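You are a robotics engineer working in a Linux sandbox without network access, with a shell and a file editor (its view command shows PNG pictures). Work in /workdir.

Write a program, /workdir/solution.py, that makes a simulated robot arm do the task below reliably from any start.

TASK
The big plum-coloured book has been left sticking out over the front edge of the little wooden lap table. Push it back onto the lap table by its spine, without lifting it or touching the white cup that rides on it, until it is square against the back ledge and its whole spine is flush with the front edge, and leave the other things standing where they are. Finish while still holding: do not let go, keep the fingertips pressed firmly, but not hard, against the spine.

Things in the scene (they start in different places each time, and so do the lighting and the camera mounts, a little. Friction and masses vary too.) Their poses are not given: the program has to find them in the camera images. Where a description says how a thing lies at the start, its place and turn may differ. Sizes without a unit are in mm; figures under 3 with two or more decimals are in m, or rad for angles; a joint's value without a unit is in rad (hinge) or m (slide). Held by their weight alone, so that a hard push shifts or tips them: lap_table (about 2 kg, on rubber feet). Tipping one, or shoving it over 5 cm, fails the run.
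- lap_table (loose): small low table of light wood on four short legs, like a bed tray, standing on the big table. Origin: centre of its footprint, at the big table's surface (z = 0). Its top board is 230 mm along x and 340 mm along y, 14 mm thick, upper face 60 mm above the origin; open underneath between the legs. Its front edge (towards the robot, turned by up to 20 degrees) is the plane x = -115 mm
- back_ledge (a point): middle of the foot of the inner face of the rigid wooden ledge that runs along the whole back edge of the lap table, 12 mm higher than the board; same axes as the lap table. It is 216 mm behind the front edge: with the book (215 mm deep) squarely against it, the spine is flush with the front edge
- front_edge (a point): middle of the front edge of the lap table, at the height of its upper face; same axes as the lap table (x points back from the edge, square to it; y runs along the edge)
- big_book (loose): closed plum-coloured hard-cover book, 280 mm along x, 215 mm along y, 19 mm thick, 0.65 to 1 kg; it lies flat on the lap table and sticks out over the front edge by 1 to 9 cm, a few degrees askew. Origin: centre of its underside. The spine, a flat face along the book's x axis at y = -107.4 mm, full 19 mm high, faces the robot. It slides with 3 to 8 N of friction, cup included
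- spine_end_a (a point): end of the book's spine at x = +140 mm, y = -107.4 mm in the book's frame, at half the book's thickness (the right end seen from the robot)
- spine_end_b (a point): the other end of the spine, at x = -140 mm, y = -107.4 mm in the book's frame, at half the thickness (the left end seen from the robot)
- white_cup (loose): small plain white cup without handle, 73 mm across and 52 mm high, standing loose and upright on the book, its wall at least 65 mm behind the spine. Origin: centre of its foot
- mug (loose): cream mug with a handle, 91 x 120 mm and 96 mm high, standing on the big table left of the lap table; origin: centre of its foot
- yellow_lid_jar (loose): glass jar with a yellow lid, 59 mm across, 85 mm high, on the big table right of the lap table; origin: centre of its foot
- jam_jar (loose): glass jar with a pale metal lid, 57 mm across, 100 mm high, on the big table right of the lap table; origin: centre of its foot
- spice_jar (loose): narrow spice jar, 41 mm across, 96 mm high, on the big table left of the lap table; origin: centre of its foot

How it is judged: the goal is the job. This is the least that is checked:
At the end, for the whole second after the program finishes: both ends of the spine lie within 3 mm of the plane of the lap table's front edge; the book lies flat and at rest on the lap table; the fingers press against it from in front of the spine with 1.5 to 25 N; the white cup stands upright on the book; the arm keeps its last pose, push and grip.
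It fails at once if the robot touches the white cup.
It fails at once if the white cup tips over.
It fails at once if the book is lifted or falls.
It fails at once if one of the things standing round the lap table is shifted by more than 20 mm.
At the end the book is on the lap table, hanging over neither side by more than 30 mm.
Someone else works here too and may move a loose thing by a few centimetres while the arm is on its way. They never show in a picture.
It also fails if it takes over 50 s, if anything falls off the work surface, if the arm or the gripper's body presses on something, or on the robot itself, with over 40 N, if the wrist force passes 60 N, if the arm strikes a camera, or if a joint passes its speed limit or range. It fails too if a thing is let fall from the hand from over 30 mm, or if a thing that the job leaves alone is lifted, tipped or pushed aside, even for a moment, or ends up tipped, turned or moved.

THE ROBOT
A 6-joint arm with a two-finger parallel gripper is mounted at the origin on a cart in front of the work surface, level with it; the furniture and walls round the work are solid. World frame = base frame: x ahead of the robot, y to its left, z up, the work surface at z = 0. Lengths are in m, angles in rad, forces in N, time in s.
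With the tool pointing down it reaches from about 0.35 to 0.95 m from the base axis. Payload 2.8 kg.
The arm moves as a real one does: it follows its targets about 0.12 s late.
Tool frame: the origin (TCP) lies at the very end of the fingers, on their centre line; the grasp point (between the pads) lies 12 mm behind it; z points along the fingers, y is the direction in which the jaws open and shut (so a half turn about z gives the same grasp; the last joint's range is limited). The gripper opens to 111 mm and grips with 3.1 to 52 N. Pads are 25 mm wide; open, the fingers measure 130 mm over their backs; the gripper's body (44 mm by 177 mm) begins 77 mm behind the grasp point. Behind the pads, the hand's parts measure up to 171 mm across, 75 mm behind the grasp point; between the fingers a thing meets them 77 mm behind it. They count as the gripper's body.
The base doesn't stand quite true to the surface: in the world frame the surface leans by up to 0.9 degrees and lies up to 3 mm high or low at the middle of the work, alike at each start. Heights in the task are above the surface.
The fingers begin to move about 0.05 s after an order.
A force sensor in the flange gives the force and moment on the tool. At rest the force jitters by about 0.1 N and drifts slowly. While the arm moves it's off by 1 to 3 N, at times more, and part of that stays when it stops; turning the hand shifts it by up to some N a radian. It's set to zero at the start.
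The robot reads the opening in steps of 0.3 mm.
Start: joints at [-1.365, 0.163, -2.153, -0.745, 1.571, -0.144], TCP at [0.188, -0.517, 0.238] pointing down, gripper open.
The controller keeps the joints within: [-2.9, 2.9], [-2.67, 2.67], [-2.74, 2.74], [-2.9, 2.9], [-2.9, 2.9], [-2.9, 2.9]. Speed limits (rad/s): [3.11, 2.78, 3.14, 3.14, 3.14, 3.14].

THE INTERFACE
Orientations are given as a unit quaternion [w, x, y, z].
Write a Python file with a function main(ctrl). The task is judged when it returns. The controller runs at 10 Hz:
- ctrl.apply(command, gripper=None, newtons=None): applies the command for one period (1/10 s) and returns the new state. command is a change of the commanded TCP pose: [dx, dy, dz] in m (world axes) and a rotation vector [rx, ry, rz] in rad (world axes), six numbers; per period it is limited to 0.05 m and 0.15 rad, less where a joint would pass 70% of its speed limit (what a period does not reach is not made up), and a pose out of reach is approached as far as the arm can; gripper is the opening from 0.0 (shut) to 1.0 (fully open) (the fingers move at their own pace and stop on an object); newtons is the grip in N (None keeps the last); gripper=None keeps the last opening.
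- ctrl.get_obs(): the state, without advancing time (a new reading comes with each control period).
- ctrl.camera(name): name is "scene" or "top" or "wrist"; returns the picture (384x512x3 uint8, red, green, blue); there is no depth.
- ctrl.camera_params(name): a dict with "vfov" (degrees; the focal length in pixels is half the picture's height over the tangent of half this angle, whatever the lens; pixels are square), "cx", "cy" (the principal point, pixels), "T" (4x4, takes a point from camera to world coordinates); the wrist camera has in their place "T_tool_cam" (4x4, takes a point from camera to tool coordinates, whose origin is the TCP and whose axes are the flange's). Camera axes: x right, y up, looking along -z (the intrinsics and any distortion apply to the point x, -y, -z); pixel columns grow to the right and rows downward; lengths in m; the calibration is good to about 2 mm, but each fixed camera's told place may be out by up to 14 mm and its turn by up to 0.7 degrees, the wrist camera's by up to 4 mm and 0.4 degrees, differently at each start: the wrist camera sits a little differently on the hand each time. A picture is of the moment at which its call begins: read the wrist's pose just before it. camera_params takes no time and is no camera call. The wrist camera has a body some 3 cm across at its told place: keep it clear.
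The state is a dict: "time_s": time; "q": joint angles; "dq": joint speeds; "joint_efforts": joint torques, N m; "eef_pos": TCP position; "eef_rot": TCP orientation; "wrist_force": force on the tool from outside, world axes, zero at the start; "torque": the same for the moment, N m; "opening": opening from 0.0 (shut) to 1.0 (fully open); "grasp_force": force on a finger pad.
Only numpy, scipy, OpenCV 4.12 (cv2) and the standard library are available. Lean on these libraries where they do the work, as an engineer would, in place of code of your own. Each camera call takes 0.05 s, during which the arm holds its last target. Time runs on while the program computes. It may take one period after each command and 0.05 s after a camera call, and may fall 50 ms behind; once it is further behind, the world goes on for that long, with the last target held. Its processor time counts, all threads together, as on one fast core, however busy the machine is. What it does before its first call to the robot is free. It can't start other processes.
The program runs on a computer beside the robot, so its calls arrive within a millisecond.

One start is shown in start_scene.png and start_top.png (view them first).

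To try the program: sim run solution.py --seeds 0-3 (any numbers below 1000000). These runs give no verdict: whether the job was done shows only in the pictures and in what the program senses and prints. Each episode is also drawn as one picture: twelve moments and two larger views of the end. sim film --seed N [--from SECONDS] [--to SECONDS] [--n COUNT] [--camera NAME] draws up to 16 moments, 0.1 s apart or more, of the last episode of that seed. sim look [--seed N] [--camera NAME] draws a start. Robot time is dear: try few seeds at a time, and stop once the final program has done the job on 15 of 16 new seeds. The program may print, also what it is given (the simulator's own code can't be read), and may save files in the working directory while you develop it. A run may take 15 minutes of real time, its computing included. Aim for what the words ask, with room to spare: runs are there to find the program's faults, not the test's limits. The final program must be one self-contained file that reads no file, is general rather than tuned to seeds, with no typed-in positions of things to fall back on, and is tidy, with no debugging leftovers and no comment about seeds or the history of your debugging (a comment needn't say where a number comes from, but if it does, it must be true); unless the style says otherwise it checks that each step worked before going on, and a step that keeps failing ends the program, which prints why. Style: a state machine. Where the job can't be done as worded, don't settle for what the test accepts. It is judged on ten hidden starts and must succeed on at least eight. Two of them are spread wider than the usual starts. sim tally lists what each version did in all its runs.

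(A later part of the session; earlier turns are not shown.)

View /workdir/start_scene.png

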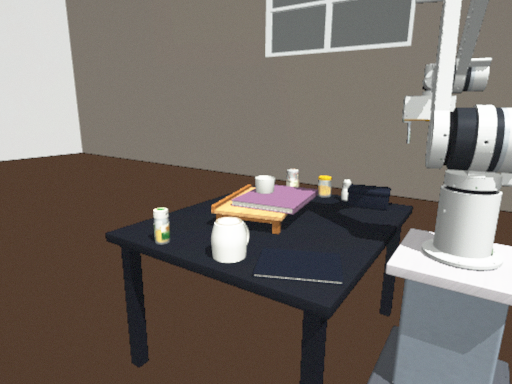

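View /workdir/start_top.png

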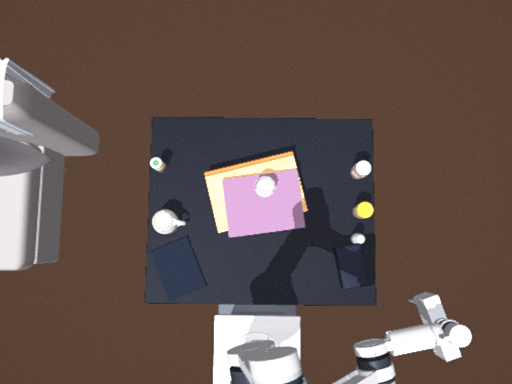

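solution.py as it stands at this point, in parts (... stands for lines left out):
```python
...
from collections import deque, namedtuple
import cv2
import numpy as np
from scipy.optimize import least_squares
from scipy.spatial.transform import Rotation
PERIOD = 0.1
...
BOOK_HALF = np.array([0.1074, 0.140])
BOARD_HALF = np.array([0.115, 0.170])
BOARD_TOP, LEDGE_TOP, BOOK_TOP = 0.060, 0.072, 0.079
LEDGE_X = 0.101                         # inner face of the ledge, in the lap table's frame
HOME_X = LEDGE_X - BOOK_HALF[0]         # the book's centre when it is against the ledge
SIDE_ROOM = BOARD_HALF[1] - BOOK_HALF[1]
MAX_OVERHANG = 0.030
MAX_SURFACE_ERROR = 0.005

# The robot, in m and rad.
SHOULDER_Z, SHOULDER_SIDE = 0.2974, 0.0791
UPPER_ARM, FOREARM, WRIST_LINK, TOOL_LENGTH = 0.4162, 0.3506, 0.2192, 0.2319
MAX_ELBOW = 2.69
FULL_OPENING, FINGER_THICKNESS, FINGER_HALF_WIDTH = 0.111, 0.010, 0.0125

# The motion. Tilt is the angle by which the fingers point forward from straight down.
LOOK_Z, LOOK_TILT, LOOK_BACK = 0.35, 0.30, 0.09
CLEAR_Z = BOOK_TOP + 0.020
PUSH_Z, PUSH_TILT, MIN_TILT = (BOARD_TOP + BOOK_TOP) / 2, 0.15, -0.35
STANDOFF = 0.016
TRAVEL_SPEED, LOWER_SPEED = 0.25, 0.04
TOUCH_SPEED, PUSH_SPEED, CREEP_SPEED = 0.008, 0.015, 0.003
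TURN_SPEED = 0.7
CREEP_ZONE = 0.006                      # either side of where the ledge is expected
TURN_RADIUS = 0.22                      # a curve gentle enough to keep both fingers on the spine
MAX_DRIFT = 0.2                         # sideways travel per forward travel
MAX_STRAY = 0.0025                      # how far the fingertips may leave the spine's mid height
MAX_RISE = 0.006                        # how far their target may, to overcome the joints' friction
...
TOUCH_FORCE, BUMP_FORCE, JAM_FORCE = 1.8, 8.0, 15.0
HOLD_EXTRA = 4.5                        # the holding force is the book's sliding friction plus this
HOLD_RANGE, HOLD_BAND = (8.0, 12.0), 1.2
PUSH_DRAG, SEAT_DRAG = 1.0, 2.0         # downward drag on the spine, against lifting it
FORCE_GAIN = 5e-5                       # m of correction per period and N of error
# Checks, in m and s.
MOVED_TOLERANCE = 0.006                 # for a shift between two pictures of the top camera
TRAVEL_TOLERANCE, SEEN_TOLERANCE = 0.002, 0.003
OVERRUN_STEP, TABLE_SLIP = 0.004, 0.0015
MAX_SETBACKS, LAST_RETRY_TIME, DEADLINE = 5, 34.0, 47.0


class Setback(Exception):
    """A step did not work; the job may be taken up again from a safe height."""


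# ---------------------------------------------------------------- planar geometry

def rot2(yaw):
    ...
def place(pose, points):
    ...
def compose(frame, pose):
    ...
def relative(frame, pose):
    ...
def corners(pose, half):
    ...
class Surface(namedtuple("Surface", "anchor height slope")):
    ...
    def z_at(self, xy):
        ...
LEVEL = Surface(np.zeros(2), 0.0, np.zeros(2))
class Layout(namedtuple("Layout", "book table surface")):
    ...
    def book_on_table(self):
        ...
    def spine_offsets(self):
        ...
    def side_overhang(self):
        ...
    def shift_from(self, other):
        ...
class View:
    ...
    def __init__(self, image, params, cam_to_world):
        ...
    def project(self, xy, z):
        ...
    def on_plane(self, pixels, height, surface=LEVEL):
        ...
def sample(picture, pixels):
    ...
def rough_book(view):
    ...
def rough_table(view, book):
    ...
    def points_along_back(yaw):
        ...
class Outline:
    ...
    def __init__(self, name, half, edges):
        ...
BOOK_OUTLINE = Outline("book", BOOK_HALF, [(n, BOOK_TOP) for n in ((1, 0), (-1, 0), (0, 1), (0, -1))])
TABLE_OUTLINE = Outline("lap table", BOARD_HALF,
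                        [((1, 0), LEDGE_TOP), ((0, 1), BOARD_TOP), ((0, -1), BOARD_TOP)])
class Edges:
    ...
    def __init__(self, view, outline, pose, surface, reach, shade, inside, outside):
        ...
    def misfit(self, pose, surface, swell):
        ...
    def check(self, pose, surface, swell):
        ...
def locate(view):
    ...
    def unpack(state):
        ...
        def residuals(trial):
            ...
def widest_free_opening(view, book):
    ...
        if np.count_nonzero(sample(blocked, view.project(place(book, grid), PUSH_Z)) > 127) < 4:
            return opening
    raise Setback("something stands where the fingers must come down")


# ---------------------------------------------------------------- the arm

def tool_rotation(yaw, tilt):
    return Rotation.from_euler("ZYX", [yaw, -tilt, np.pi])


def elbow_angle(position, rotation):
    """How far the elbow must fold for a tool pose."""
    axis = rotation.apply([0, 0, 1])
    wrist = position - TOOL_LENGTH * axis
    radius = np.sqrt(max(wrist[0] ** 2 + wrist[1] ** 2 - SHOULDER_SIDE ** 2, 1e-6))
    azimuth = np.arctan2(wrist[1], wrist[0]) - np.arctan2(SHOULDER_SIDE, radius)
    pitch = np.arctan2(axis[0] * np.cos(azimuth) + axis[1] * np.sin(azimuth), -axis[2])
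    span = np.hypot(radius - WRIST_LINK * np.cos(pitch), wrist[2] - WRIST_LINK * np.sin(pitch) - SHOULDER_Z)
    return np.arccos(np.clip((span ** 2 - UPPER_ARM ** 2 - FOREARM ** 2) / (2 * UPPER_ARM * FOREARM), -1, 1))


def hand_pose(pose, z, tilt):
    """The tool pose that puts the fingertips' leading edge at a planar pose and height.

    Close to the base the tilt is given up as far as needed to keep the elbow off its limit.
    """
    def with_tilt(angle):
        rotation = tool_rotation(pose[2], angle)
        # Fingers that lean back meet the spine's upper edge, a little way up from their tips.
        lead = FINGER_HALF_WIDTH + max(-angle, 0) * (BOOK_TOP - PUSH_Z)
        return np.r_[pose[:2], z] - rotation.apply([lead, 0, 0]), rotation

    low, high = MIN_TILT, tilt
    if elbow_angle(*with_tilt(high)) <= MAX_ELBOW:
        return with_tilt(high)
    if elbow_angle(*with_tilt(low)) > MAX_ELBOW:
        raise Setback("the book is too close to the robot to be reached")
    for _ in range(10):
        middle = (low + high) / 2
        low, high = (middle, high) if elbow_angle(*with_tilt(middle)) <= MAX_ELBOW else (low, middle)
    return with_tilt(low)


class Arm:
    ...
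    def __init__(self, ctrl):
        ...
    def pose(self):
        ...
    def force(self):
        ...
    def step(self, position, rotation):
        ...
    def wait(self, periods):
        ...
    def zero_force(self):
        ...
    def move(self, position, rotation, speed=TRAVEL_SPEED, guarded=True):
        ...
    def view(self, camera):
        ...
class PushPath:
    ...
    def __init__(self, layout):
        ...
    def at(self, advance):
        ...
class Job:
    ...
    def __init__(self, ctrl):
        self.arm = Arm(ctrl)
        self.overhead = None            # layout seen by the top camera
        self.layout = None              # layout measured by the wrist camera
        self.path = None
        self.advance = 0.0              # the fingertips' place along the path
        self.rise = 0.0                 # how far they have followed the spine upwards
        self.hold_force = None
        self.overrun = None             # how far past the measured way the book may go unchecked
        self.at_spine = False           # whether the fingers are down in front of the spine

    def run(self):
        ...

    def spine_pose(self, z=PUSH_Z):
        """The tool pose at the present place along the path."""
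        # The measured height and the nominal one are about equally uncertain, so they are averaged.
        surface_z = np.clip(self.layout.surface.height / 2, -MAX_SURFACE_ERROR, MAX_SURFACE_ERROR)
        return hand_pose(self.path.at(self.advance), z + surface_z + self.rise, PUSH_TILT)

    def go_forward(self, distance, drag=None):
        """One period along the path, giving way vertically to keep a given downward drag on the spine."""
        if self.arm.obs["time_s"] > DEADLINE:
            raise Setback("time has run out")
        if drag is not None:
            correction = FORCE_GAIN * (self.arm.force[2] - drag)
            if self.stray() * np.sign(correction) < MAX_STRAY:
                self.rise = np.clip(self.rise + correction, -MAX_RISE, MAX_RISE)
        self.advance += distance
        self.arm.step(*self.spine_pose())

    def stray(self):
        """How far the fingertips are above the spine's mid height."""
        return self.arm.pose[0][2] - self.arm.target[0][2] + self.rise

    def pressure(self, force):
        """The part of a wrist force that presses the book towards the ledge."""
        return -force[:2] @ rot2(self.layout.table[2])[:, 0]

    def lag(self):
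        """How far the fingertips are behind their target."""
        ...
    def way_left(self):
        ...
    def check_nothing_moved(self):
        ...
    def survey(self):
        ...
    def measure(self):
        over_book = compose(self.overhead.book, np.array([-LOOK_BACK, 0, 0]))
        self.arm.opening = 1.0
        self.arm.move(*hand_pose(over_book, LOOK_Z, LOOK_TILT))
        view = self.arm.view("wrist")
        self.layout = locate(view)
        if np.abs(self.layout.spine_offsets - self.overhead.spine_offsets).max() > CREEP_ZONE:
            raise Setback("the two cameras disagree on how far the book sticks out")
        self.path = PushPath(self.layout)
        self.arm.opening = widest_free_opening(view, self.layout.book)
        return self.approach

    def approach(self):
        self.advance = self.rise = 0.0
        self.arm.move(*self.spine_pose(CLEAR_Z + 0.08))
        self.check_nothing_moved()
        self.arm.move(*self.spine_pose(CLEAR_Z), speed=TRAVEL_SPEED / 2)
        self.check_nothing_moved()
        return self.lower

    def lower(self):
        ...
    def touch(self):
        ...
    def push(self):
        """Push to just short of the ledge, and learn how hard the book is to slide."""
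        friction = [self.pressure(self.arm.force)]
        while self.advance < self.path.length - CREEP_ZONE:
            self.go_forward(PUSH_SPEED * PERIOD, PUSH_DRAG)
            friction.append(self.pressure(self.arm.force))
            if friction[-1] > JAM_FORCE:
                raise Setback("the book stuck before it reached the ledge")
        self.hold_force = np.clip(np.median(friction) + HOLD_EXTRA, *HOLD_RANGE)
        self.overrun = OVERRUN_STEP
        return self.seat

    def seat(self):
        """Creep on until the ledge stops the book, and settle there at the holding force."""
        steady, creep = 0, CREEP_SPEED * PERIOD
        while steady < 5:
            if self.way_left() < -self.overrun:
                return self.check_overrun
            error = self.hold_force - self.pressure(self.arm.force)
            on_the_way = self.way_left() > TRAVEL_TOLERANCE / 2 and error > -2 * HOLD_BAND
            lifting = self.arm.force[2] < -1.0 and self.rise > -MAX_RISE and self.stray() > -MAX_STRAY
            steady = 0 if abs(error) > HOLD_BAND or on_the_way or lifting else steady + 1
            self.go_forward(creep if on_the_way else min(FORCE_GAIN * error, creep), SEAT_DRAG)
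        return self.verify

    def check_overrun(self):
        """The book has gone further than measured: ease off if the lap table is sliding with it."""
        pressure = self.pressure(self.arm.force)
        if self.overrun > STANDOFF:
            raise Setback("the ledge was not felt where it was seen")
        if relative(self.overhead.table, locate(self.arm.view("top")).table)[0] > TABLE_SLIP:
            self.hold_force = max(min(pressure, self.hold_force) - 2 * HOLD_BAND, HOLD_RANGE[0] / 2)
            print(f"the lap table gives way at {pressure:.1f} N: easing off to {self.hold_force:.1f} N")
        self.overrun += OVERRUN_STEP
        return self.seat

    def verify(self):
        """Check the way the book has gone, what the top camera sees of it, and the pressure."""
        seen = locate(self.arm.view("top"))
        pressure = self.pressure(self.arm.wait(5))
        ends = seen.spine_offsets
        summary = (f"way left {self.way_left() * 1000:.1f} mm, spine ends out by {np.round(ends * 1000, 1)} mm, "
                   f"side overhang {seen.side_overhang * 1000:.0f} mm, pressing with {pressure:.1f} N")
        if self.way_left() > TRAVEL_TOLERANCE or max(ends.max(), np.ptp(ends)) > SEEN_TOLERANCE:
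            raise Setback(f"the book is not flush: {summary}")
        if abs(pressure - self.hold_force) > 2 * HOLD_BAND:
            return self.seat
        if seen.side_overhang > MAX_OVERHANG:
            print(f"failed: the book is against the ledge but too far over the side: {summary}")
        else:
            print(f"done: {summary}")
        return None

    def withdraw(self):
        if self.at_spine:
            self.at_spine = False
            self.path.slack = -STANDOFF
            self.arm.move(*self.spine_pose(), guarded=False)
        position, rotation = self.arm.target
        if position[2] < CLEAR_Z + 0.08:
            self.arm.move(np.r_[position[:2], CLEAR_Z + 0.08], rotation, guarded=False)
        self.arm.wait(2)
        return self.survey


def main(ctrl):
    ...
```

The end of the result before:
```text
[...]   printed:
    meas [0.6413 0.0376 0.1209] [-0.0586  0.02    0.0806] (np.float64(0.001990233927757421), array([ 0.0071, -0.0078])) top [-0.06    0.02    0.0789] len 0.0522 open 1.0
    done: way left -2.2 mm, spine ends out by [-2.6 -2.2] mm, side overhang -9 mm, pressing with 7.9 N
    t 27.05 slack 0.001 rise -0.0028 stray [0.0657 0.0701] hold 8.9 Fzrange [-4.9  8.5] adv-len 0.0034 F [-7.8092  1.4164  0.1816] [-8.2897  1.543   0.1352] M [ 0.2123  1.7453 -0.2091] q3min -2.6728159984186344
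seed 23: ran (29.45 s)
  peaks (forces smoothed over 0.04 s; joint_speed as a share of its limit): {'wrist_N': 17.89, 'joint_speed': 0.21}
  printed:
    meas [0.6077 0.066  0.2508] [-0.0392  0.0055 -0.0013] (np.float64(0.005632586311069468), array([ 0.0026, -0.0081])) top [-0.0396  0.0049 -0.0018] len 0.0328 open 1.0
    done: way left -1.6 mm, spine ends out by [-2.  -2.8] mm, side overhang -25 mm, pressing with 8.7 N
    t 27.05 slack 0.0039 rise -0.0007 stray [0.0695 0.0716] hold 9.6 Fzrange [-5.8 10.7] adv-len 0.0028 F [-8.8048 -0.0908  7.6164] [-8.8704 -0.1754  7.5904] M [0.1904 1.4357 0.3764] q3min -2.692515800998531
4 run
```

```bash
cd /workdir; cat > plot.py <<'E'
import pickle,sys,glob,os,numpy as np,cv2,solution as s
fs=sorted(glob.glob('d/run*'),key=os.path.getmtime)[-int(sys.argv[1]):]
rows=[]
for f in fs:
    log,shots,T=pickle.load(open(f,'rb')); Rm=np.eye(3);Rm[:2,:2]=s.rot2(T[2])
    L=[l for l in log if l[0] in('touch','push','seat','verify','after')]
    t=np.array([l[4]['time_s'] for l in L]);t-=t[0]
    P=np.array([l[4]['eef_pos']@Rm for l in L])*1e3;G=np.array([l[3]@Rm for l in L])*1e3;F=np.array([(l[4]['wrist_force']-l[2])@Rm for l in L]);E=np.array([l[4]['joint_efforts'] for l in L]);Q=np.array([l[4]['q'] for l in L])
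    ims=[]
    for ser,sc,z in(([(-F[:,0],(0,0,255)),(F[:,2],(255,0,0)),(F[:,1],(0,160,0))],10,170),([(P[:,2]-P[0,2],(255,0,0)),(G[:,2]-P[0,2],(255,200,100)),(P[:,0]-P[-1,0],(0,0,255)),(G[:,0]-P[-1,0],(150,150,255))],20,120),([((Q[:,i]-Q[-1,i])*1e3,c) for i,c in((1,(0,0,255)),(2,(0,160,0)),(3,(255,0,0)))],5,120)):
        im=np.full((240,640,3),255,np.uint8)
        for k in range(-20,20):cv2.line(im,(0,z+k*(50 if sc!=20 else 20)),(640,z+k*(50 if sc!=20 else 20)),(220,)*3 if k else (0,0,0))
        for y,c in ser:cv2.polylines(im,[np.c_[t*34,z-y*sc].astype(np.int32)],0,c,1,cv2.LINE_AA)
        for i in range(1,len(L)):
            if L[i][0]!=L[i-1][0]:cv2.line(im,(int(t[i]*34),0),(int(t[i]*34),240),(180,)*3)
        cv2.rectangle(im,(0,0),(639,239),(0,0,0));ims.append(im)
    cv2.putText(ims[0],f[6:],(5,15),0,.5,(0,0,0));rows.append(np.hstack(ims))
cv2.imwrite('m.png',np.vstack(rows))
E
python3 plot.py 5
```

View /workdir/m.png

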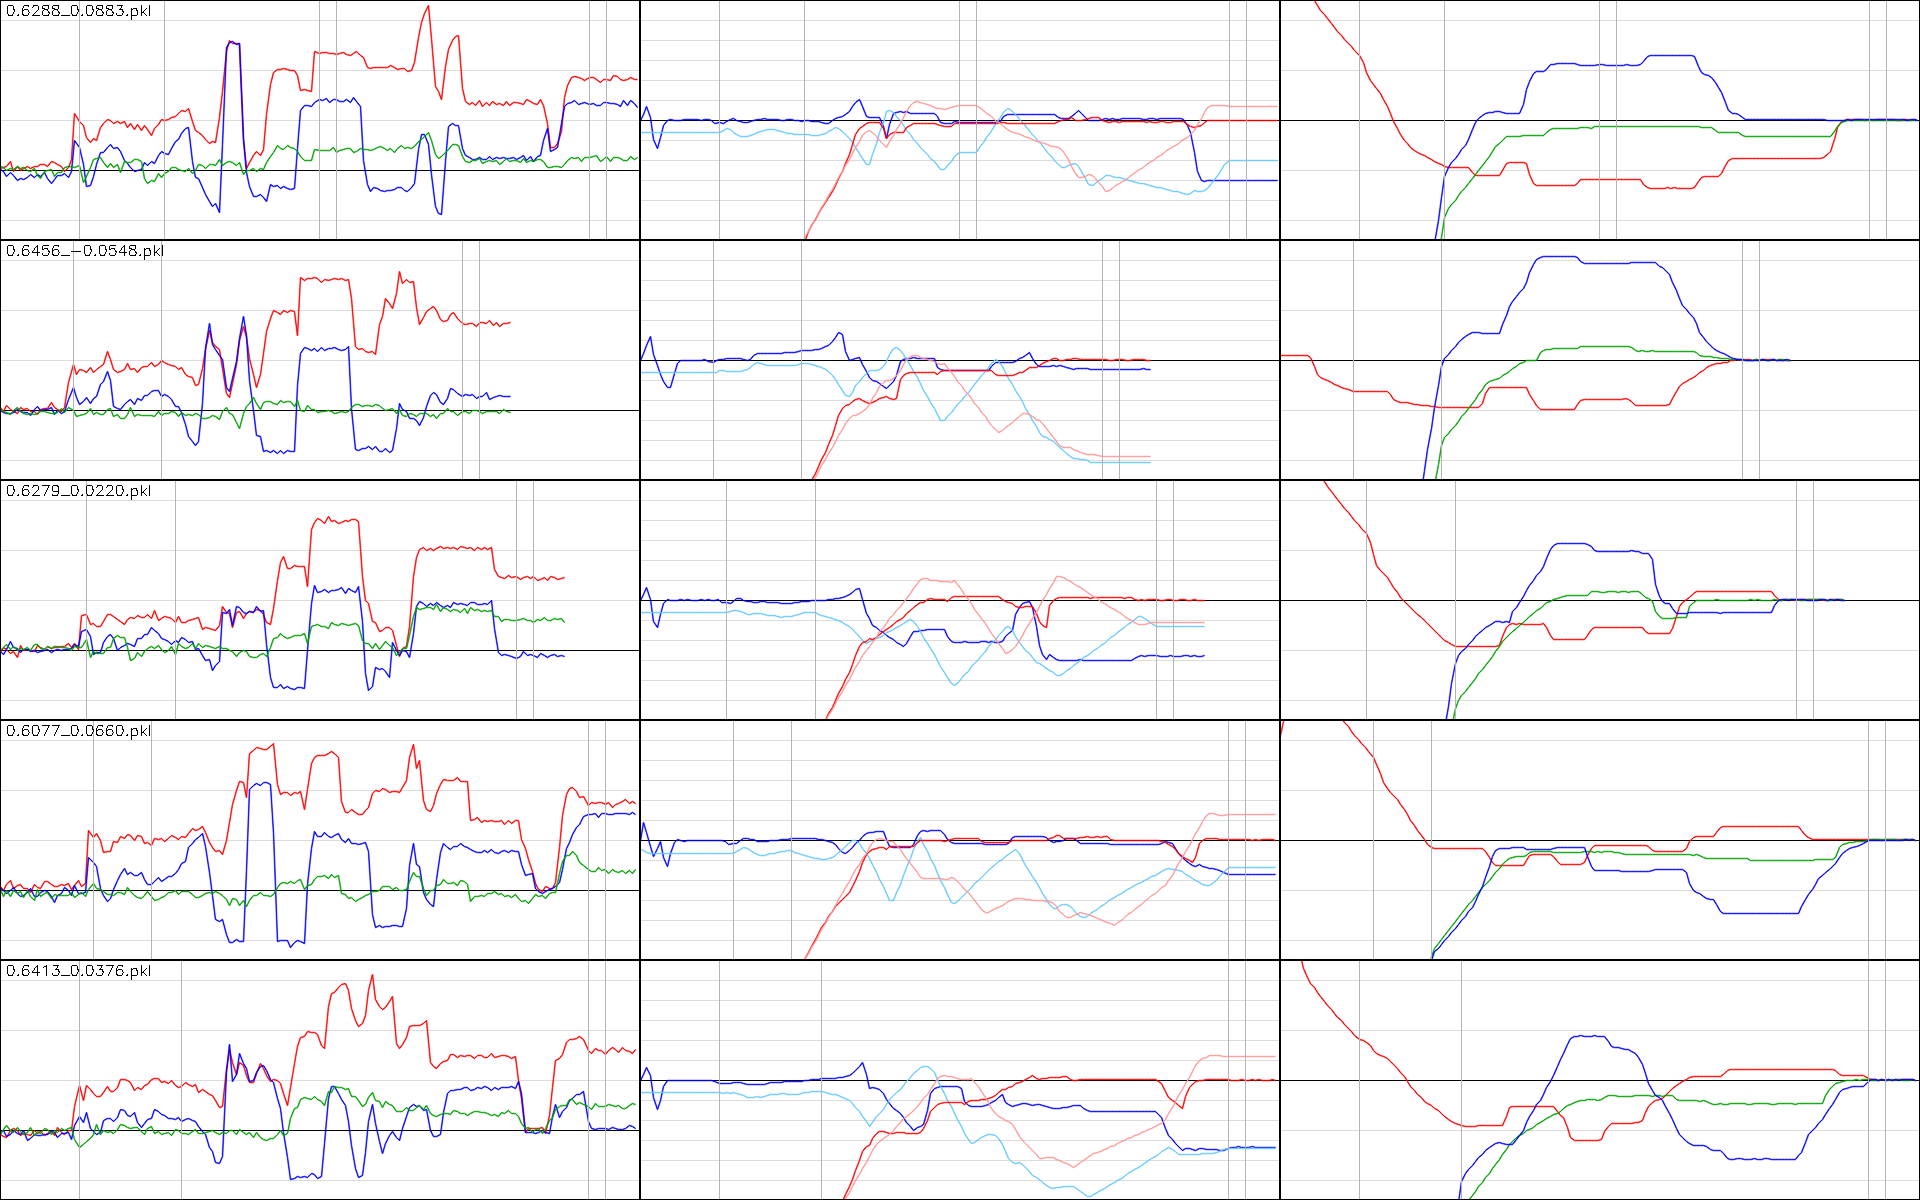

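```bash
cd /workdir; cat > mono.py <<'E'
import numpy as np,solution as s
np.set_printoptions(precision=1,suppress=True,linewidth=200)
def ik(p,r):
    ax=r.apply([0,0,1]);w=p-s.TOOL_LENGTH*ax;rad=np.sqrt(w[0]**2+w[1]**2-s.SHOULDER_SIDE**2);az=np.arctan2(w[1],w[0])-np.arctan2(s.SHOULDER_SIDE,rad)
    pi=np.arctan2(ax[0]*np.cos(az)+ax[1]*np.sin(az),-ax[2]);x=rad-s.WRIST_LINK*np.cos(pi);z=w[2]-s.WRIST_LINK*np.sin(pi)-s.SHOULDER_Z
    e=s.elbow_angle(p,r);q2=np.arctan2(x,z)-np.arctan2(s.FOREARM*np.sin(e),s.UPPER_ARM+s.FOREARM*np.cos(e))
    return np.array([q2,-e,np.pi/2-pi-q2-e])
for k in (2.5,3,3.5):
  print(k)
  for x0 in (.35,.38,.41,.44,.48,.53):
    for yaw in(0,-.55,.5):
      p,r=s.hand_pose(np.array([x0,0,yaw]),.07,0.0);t0=-r.as_euler('ZYX')[1]
      d=np.linspace(0,.105,22);Q=[]
      for a in d:
        r=s.tool_rotation(yaw,t0+k*a);Q.append(ik(np.array([x0+a*np.cos(yaw),a*np.sin(yaw),.07])-r.apply([.0125,0,0]),r))
      D=np.diff(Q,axis=0)/.005;print(x0,yaw,round(t0,2),D.min(0),D.max(0),np.round(Q[-1],2).tolist())
E
python3 mono.py
```

```text
2.5
0.35 0 -0.26 [ 2.5  0.5 -4.4] [ 2.7  1.2 -3.9] [0.55, -2.6, -1.58]
0.35 -0.55 -0.28 [ 2.3  0.4 -4.4] [ 2.6  1.  -4.1] [0.53, -2.62, -1.56]
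0.35 0.5 -0.29 [ 1.8  0.6 -3.3] [ 2.2  1.  -3.1] [0.52, -2.6, -1.52]
0.38 0 -0.16 [ 2.6  0.7 -4.4] [ 2.7  1.5 -3.5] [0.66, -2.57, -1.76]
0.38 -0.55 -0.18 [ 2.6  0.6 -4.4] [ 2.7  1.3 -3.7] [0.64, -2.59, -1.74]
0.38 0.5 -0.18 [ 2.   0.7 -3.3] [ 2.3  1.3 -3.1] [0.62, -2.58, -1.7]
0.41 0 -0.05 [ 2.4  1.  -4.3] [ 2.9  1.9 -3. ] [0.77, -2.53, -1.94]
0.41 -0.55 -0.05 [ 2.5  0.9 -4.2] [ 2.7  1.8 -3.1] [0.77, -2.55, -1.95]
0.41 0.5 -0.05 [ 2.2  0.9 -3.1] [ 2.3  1.6 -2.8] [0.75, -2.56, -1.9]
0.44 0 -0.0 [ 2.4  1.2 -4. ] [ 2.7  2.1 -2.7] [0.82, -2.47, -1.97]
0.44 -0.55 -0.0 [ 2.4  1.  -3.9] [ 2.6  1.9 -2.9] [0.81, -2.48, -1.97]
0.44 0.5 -0.0 [ 2.2  1.  -3. ] [ 2.3  1.8 -2.6] [0.78, -2.49, -1.92]
0.48 0 -0.0 [ 2.4  1.2 -3.7] [ 2.5  2.1 -2.7] [0.81, -2.35, -1.85]
0.48 -0.55 -0.0 [ 2.3  1.  -3.6] [ 2.4  1.9 -2.8] [0.8, -2.37, -1.84]
0.48 0.5 -0.0 [ 2.   1.1 -2.9] [ 2.2  1.8 -2.6] [0.78, -2.37, -1.79]
0.53 0 -0.0 [ 2.2  1.2 -3.5] [ 2.3  2.1 -2.7] [0.82, -2.2, -1.71]
0.53 -0.55 -0.0 [ 2.1  1.  -3.3] [ 2.2  1.9 -2.8] [0.8, -2.22, -1.7]
0.53 0.5 -0.0 [ 1.8  1.1 -2.7] [ 2.1  1.8 -2.5] [0.79, -2.23, -1.66]
3
0.35 0 -0.26 [ 2.8  0.1 -5.8] [ 3.4  1.1 -5.3] [0.62, -2.63, -1.73]
0.35 -0.55 -0.28 [ 2.6 -0.1 -5.8] [ 3.4  0.9 -5.4] [0.59, -2.65, -1.7]
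0.35 0.5 -0.29 [ 2.   0.2 -4.6] [ 2.9  0.8 -4.2] [0.57, -2.63, -1.65]
0.38 0 -0.16 [ 3.2  0.3 -5.8] [ 3.4  1.5 -4.7] [0.72, -2.6, -1.9]
0.38 -0.55 -0.18 [ 3.   0.2 -5.7] [ 3.4  1.3 -4.8] [0.71, -2.61, -1.88]
0.38 0.5 -0.18 [ 2.4  0.4 -4.5] [ 2.9  1.2 -4.2] [0.68, -2.61, -1.83]
0.41 0 -0.05 [ 3.   0.7 -5.8] [ 3.5  2.  -3.9] [0.84, -2.55, -2.08]
0.41 -0.55 -0.05 [ 3.   0.5 -5.6] [ 3.4  1.9 -4. ] [0.84, -2.57, -2.08]
0.41 0.5 -0.05 [ 2.7  0.6 -4.4] [ 2.9  1.6 -3.7] [0.81, -2.57, -2.02]
0.44 0 -0.0 [ 2.9  0.9 -5.4] [ 3.3  2.2 -3.6] [0.88, -2.48, -2.1]
0.44 -0.55 -0.0 [ 2.9  0.7 -5.2] [ 3.2  2.  -3.7] [0.87, -2.49, -2.09]
0.44 0.5 -0.0 [ 2.6  0.8 -4.2] [ 2.8  1.8 -3.5] [0.84, -2.5, -2.03]
0.48 0 -0.0 [ 2.8  0.9 -5. ] [ 3.   2.2 -3.6] [0.86, -2.36, -1.97]
0.48 -0.55 -0.0 [ 2.7  0.7 -4.8] [ 2.9  2.  -3.7] [0.85, -2.38, -1.95]
0.48 0.5 -0.0 [ 2.3  0.8 -3.9] [ 2.7  1.8 -3.5] [0.82, -2.39, -1.9]
0.53 0 -0.0 [ 2.6  0.9 -4.6] [ 2.7  2.2 -3.6] [0.86, -2.22, -1.82]
0.53 -0.55 -0.0 [ 2.4  0.7 -4.4] [ 2.7  1.9 -3.6] [0.85, -2.24, -1.8]
0.53 0.5 -0.0 [ 2.1  0.8 -3.7] [ 2.5  1.8 -3.4] [0.82, -2.24, -1.76]
3.5
0.35 0 -0.26 [ 3.1 -0.4 -7.3] [ 4.2  1.  -6.6] [0.69, -2.66, -1.89]
0.35 -0.55 -0.28 [ 2.9 -0.5 -7.3] [ 4.2  0.8 -6.7] [0.66, -2.68, -1.85]
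0.35 0.5 -0.29 [ 2.3 -0.2 -5.9] [ 3.6  0.7 -5.3] [0.63, -2.67, -1.79]
0.38 0 -0.16 [ 3.6 -0.1 -7.3] [ 4.2  1.6 -5.8] [0.8, -2.62, -2.05]
0.38 -0.55 -0.18 [ 3.5 -0.2 -7.1] [ 4.1  1.4 -5.9] [0.78, -2.63, -2.03]
0.38 0.5 -0.18 [ 2.8  0.  -5.8] [ 3.6  1.2 -5.3] [0.74, -2.63, -1.96]
0.41 0 -0.05 [ 3.5  0.3 -7.3] [ 4.2  2.2 -4.8] [0.92, -2.56, -2.21]
0.41 -0.55 -0.05 [ 3.6  0.2 -7. ] [ 4.1  2.1 -4.9] [0.91, -2.57, -2.21]
0.41 0.5 -0.05 [ 3.2  0.3 -5.6] [ 3.6  1.8 -4.6] [0.87, -2.59, -2.14]
0.44 0 -0.0 [ 3.4  0.5 -6.8] [ 4.   2.5 -4.4] [0.95, -2.48, -2.22]
0.44 -0.55 -0.0 [ 3.4  0.5 -6.5] [ 3.8  2.3 -4.5] [0.94, -2.49, -2.21]
0.44 0.5 -0.0 [ 3.1  0.5 -5.3] [ 3.4  2.  -4.3] [0.9, -2.51, -2.14]
0.48 0 -0.0 [ 3.3  0.5 -6.3] [ 3.5  2.4 -4.4] [0.92, -2.37, -2.08]
0.48 -0.55 -0.0 [ 3.2  0.5 -5.9] [ 3.4  2.2 -4.5] [0.9, -2.38, -2.06]
0.48 0.5 -0.0 [ 2.7  0.5 -5. ] [ 3.2  1.9 -4.3] [0.87, -2.4, -2.0]
0.53 0 -0.0 [ 2.9  0.6 -5.8] [ 3.2  2.3 -4.3] [0.9, -2.23, -1.93]
0.53 -0.55 -0.0 [ 2.7  0.5 -5.4] [ 3.1  2.1 -4.4] [0.89, -2.24, -1.91]
0.53 0.5 -0.0 [ 2.3  0.5 -4.6] [ 3.   1.9 -4.1] [0.86, -2.26, -1.85]
```

```bash
cd /workdir; python3 - <<'E'
s=open('solution.py').read()
def rep(a,b):
    global s
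    assert a in s,a
    s=s.replace(a,b)
a=s.index("def hand_pose"); b=s.index("class Arm")
s=s[:a]+'''def hand_pose(pose, z, tilt):
    """The tool pose that puts the fingertips' leading edge at a planar pose and height."""
    rotation = Rotation.from_euler("ZYX", [pose[2], -tilt, np.pi])
    # Fingers that lean back meet the spine's upper edge, a little way up from their tips.
    lead = FINGER_HALF_WIDTH + max(-tilt, 0) * (BOOK_TOP - PUSH_Z)
    return np.r_[pose[:2], z] - rotation.apply([lead, 0, 0]), rotation


def reachable_tilt(pose, z, wanted):
    """The wanted tilt, or as much of it as keeps the elbow off its limit close to the base."""
    for tilt in np.arange(wanted, MIN_TILT, -0.02):
        if elbow_angle(*hand_pose(pose, z, tilt)) <= MAX_ELBOW:
            return tilt
    raise Setback("the book is too close to the robot to be reached")


'''+s[b:]
rep('''def tool_rotation(yaw, tilt):
    return Rotation.from_euler("ZYX", [yaw, -tilt, np.pi])


''','')
a=s.index("# The motion."); b=s.index("class Setback")
s=s[:a]+'''# The motion, in m, rad and s. Tilt is the angle by which the fingers point forward from straight down.
LOOK_Z, LOOK_TILT, LOOK_BACK = 0.35, 0.30, 0.09
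PUSH_Z, CLEAR_Z, SAFE_Z = (BOARD_TOP + BOOK_TOP) / 2, BOOK_TOP + 0.020, BOOK_TOP + 0.100
START_TILT, MIN_TILT = 0.05, -0.35
# A joint that reverses sticks for some mm of tool travel. Tilting the hand steadily further as it
# pushes keeps the shoulder, the elbow and the wrist's pitch each turning one way.
TILT_PER_METRE = 2.0
STANDOFF = 0.016
TRAVEL_SPEED, LOWER_SPEED, TURN_SPEED = 0.25, 0.04, 0.7
TOUCH_SPEED, PUSH_SPEED, CREEP_SPEED = 0.008, 0.015, 0.004
CREEP_ZONE = 0.006                      # the last part of the way to the ledge
TURN_RADIUS = 0.22                      # a curve gentle enough to keep both fingers on the spine
MAX_DRIFT, MAX_CLIMB = 0.2, 0.1         # sideways and vertical travel per forward travel
MAX_RISE = 0.002                        # how far the fingertips may leave the spine's mid height

# Forces, in N.
TOUCH_FORCE, BUMP_FORCE, JAM_FORCE = 1.8, 8.0, 15.0
HOLD_EXTRA = 4.5                        # the holding force is the book's sliding friction plus this
HOLD_RANGE, HOLD_BAND, FIRM_RANGE = (8.0, 12.0), 1.0, (4.0, 18.0)
DRAG = 1.0                              # downward drag on the spine, against lifting it
FORCE_GAIN = 3e-5                       # m of correction per period and N of error

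# Checks, in m and s.
MOVED_TOLERANCE = 0.006                 # between two pictures of the top camera
CAMERA_TOLERANCE = 0.006                # between the top camera and the wrist camera
TRAVEL_TOLERANCE, SEEN_TOLERANCE = 0.002, 0.003
OVERRUN_STEP, TABLE_SLIP = 0.004, 0.0015
MAX_SETBACKS, LAST_RETRY_TIME, DEADLINE = 5, 34.0, 47.0


'''+s[b:]
rep(".max() > CREEP_ZONE:",".max() > CAMERA_TOLERANCE:")
rep("        return hand_pose(self.path.at(self.advance), z + surface_z + self.rise, PUSH_TILT)",
"""        tilt = self.start_tilt + TILT_PER_METRE * (STANDOFF + self.path.slack + self.advance)
        return hand_pose(self.path.at(self.advance), z + surface_z + self.rise, tilt)""")
a=s.index("    def go_forward"); b=s.index("    def pressure")
s=s[:a]+'''    def go_forward(self, distance):
        """One period along the path, steering up or down to keep a slight downward drag on the spine."""
        if self.arm.obs["time_s"] > DEADLINE:
            raise Setback("time has run out")
        climb = np.clip(FORCE_GAIN * (self.arm.force[2] - DRAG), -MAX_CLIMB * distance, MAX_CLIMB * distance)
        self.rise = np.clip(self.rise + climb, -MAX_RISE, MAX_RISE)
        self.advance += distance
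        self.arm.step(*self.spine_pose())

'''+s[b:]
rep("self.arm.move(*hand_pose(over_book, LOOK_Z, LOOK_TILT))","self.arm.move(*hand_pose(over_book, LOOK_Z, reachable_tilt(over_book, LOOK_Z, LOOK_TILT)))")
rep("        self.advance = self.rise = 0.0\n","        self.advance = self.rise = 0.0\n        self.start_tilt = min(reachable_tilt(self.path.at(0.0), z, START_TILT) for z in (PUSH_Z, CLEAR_Z))\n")
s=s.replace("CLEAR_Z + 0.08","SAFE_Z")
rep("        self.hold_force = None\n","        self.start_tilt = None\n        self.hold_force = None\n")
rep("PUSH_SPEED * PERIOD, PUSH_DRAG","PUSH_SPEED * PERIOD")
a=s.index("    def seat"); b=s.index("    def verify")
s=s[:a]+'''    def seat(self):
        """Creep on, never back, until the ledge stops the book and the holding force stands."""
        steady, creep = 0, CREEP_SPEED * PERIOD
        while steady < 5:
            if self.way_left() < -self.overrun:
                return self.check_overrun
            lack = self.hold_force - self.pressure(self.arm.force)
            on_the_way = self.way_left() > TRAVEL_TOLERANCE / 2 and lack > -2 * HOLD_BAND
            steady = 0 if on_the_way or lack > HOLD_BAND else steady + 1
            self.go_forward(creep if on_the_way else np.clip(FORCE_GAIN * lack, 0.0, creep))
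        return self.verify

    def check_overrun(self):
        """The book has gone further than measured: stop there if the lap table is sliding with it."""
        if relative(self.overhead.table, locate(self.arm.view("top")).table)[0] > TABLE_SLIP:
            print("the lap table gives way below the holding force: pressing no harder")
            return self.verify
        if self.overrun > STANDOFF:
            raise Setback("the ledge was not felt where it was seen")
        self.overrun += OVERRUN_STEP
        return self.seat

'''+s[b:]
rep("""        if abs(pressure - self.hold_force) > 2 * HOLD_BAND:
            return self.seat
""","""        if not FIRM_RANGE[0] < pressure < FIRM_RANGE[1]:
            raise Setback(f"the pressure on the spine is wrong: {summary}")
""")
open('solution.py','w').write(s)
E
cat solution.py dev_tail.py > dev.py; sim run dev.py --seeds 12 | grep -v drawn; sim run dev.py --seeds 21-23 | grep -v drawn;sim run dev.py --seeds 29 | grep -v drawn; python3 plot.py 5
```

View /workdir/m.png

```text
seed 12: ran (20.65 s)
  peaks (forces smoothed over 0.04 s; joint_speed as a share of its limit): {'wrist_N': 9.46, 'joint_speed': 0.18}
  printed:
    meas [0.6288 0.0883 0.2143] [-0.0505  0.0113 -0.0877] (np.float64(0.005311467209165155), array([ 0.0022, -0.0043])) top [-0.051   0.0113 -0.087 ] len 0.0441 open 1.0
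    done: way left -1.2 mm, spine ends out by [-2.2 -2.3] mm, side overhang -18 mm, pressing with 8.8 N
    t 18.25 slack 0.0002 rise 0.0003 stray [0.0708 0.0716] hold 9.0 Fzrange [-1.4  3.7] adv-len 0.0017 F [-8.6067 -2.2933  3.4641] [-8.6061 -2.1367  3.847 ] M [-0.364   1.5704 -0.007 ] q3min -2.6132605117566228
1 run
seed 21: ran (20.65 s)
  peaks (forces smoothed over 0.04 s; joint_speed as a share of its limit): {'wrist_N': 9.43, 'joint_speed': 0.16}
  printed:
    meas [ 0.6456 -0.0548 -0.2775] [-0.0518  0.0196 -0.0931] (np.float64(0.005493570875382723), array([ 0.0035, -0.0095])) top [-0.0525  0.0199 -0.093 ] len 0.0454 open 1.0
    done: way left -1.4 mm, spine ends out by [-2.2 -2.2] mm, side overhang -9 mm, pressing with 8.7 N
    t 18.25 slack -0.0005 rise 0.0005 stray [0.071  0.0717] hold 8.7 Fzrange [-0.7  4. ] adv-len 0.0016 F [-8.3027  2.0571  3.8453] [-8.2516  2.0716  4.0188] M [ 0.2903  1.611  -0.0362] q3min -2.530711091837217
seed 22: ran (21.05 s)
  peaks (forces smoothed over 0.04 s; joint_speed as a share of its limit): {'wrist_N': 9.8, 'joint_speed': 0.18}
  printed:
    meas [0.6413 0.0376 0.1209] [-0.0586  0.02    0.0806] (np.float64(0.001990233927757421), array([ 0.0071, -0.0078])) top [-0.06    0.02    0.0789] len 0.0522 open 1.0
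    done: way left -1.0 mm, spine ends out by [-2.2 -1.1] mm, side overhang -9 mm, pressing with 8.7 N
    t 18.65 slack 0.0008 rise 0.0001 stray [0.0687 0.0699] hold 8.8 Fzrange [-1.1  4.1] adv-len 0.0013 F [-8.2956 -0.5786  3.6112] [-8.5737 -0.3974  3.5926] M [-0.0978  1.5608 -0.0513] q3min -2.6123418701034122
seed 23: ran (20.05 s)
  peaks (forces smoothed over 0.04 s; joint_speed as a share of its limit): {'wrist_N': 9.88, 'joint_speed': 0.19}
  printed:
    meas [0.6077 0.066  0.2508] [-0.0392  0.0055 -0.0013] (np.float64(0.005632586311069468), array([ 0.0026, -0.0081])) top [-0.0396  0.0049 -0.0018] len 0.0328 open 1.0
    done: way left -1.1 mm, spine ends out by [-2. -3.] mm, side overhang -24 mm, pressing with 9.3 N
    t 17.65 slack 0.0038 rise 0.0002 stray [0.071  0.0717] hold 9.5 Fzrange [-1.3  3.9] adv-len 0.0016 F [-9.149  -3.0096  3.7321] [-8.5541 -2.8744  4.0979] M [-0.4545  1.5775  0.1911] q3min -2.6431586571689487
3 run
seed 29: ran (21.45 s)
  peaks (forces smoothed over 0.04 s; joint_speed as a share of its limit): {'wrist_N': 10.75, 'joint_speed': 0.2}
  printed:
    meas [ 0.6125 -0.0297 -0.1481] [-0.072  -0.0188 -0.0286] (np.float64(0.004971938124226555), array([ 0.0021, -0.005 ])) top [-0.0718 -0.0188 -0.0303] len 0.0656 open 1.0
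    done: way left -0.8 mm, spine ends out by [-3.1 -1.7] mm, side overhang -13 mm, pressing with 9.5 N
    t 19.05 slack 0.0025 rise 0.0008 stray [0.0714 0.0724] hold 9.5 Fzrange [-0.6  4.7] adv-len 0.0012 F [-9.4693  1.3927  4.2555] [-9.315   0.7979  4.505 ] M [ 0.2168  1.7973 -0.035 ] q3min -2.6846599924490055
1 run
```

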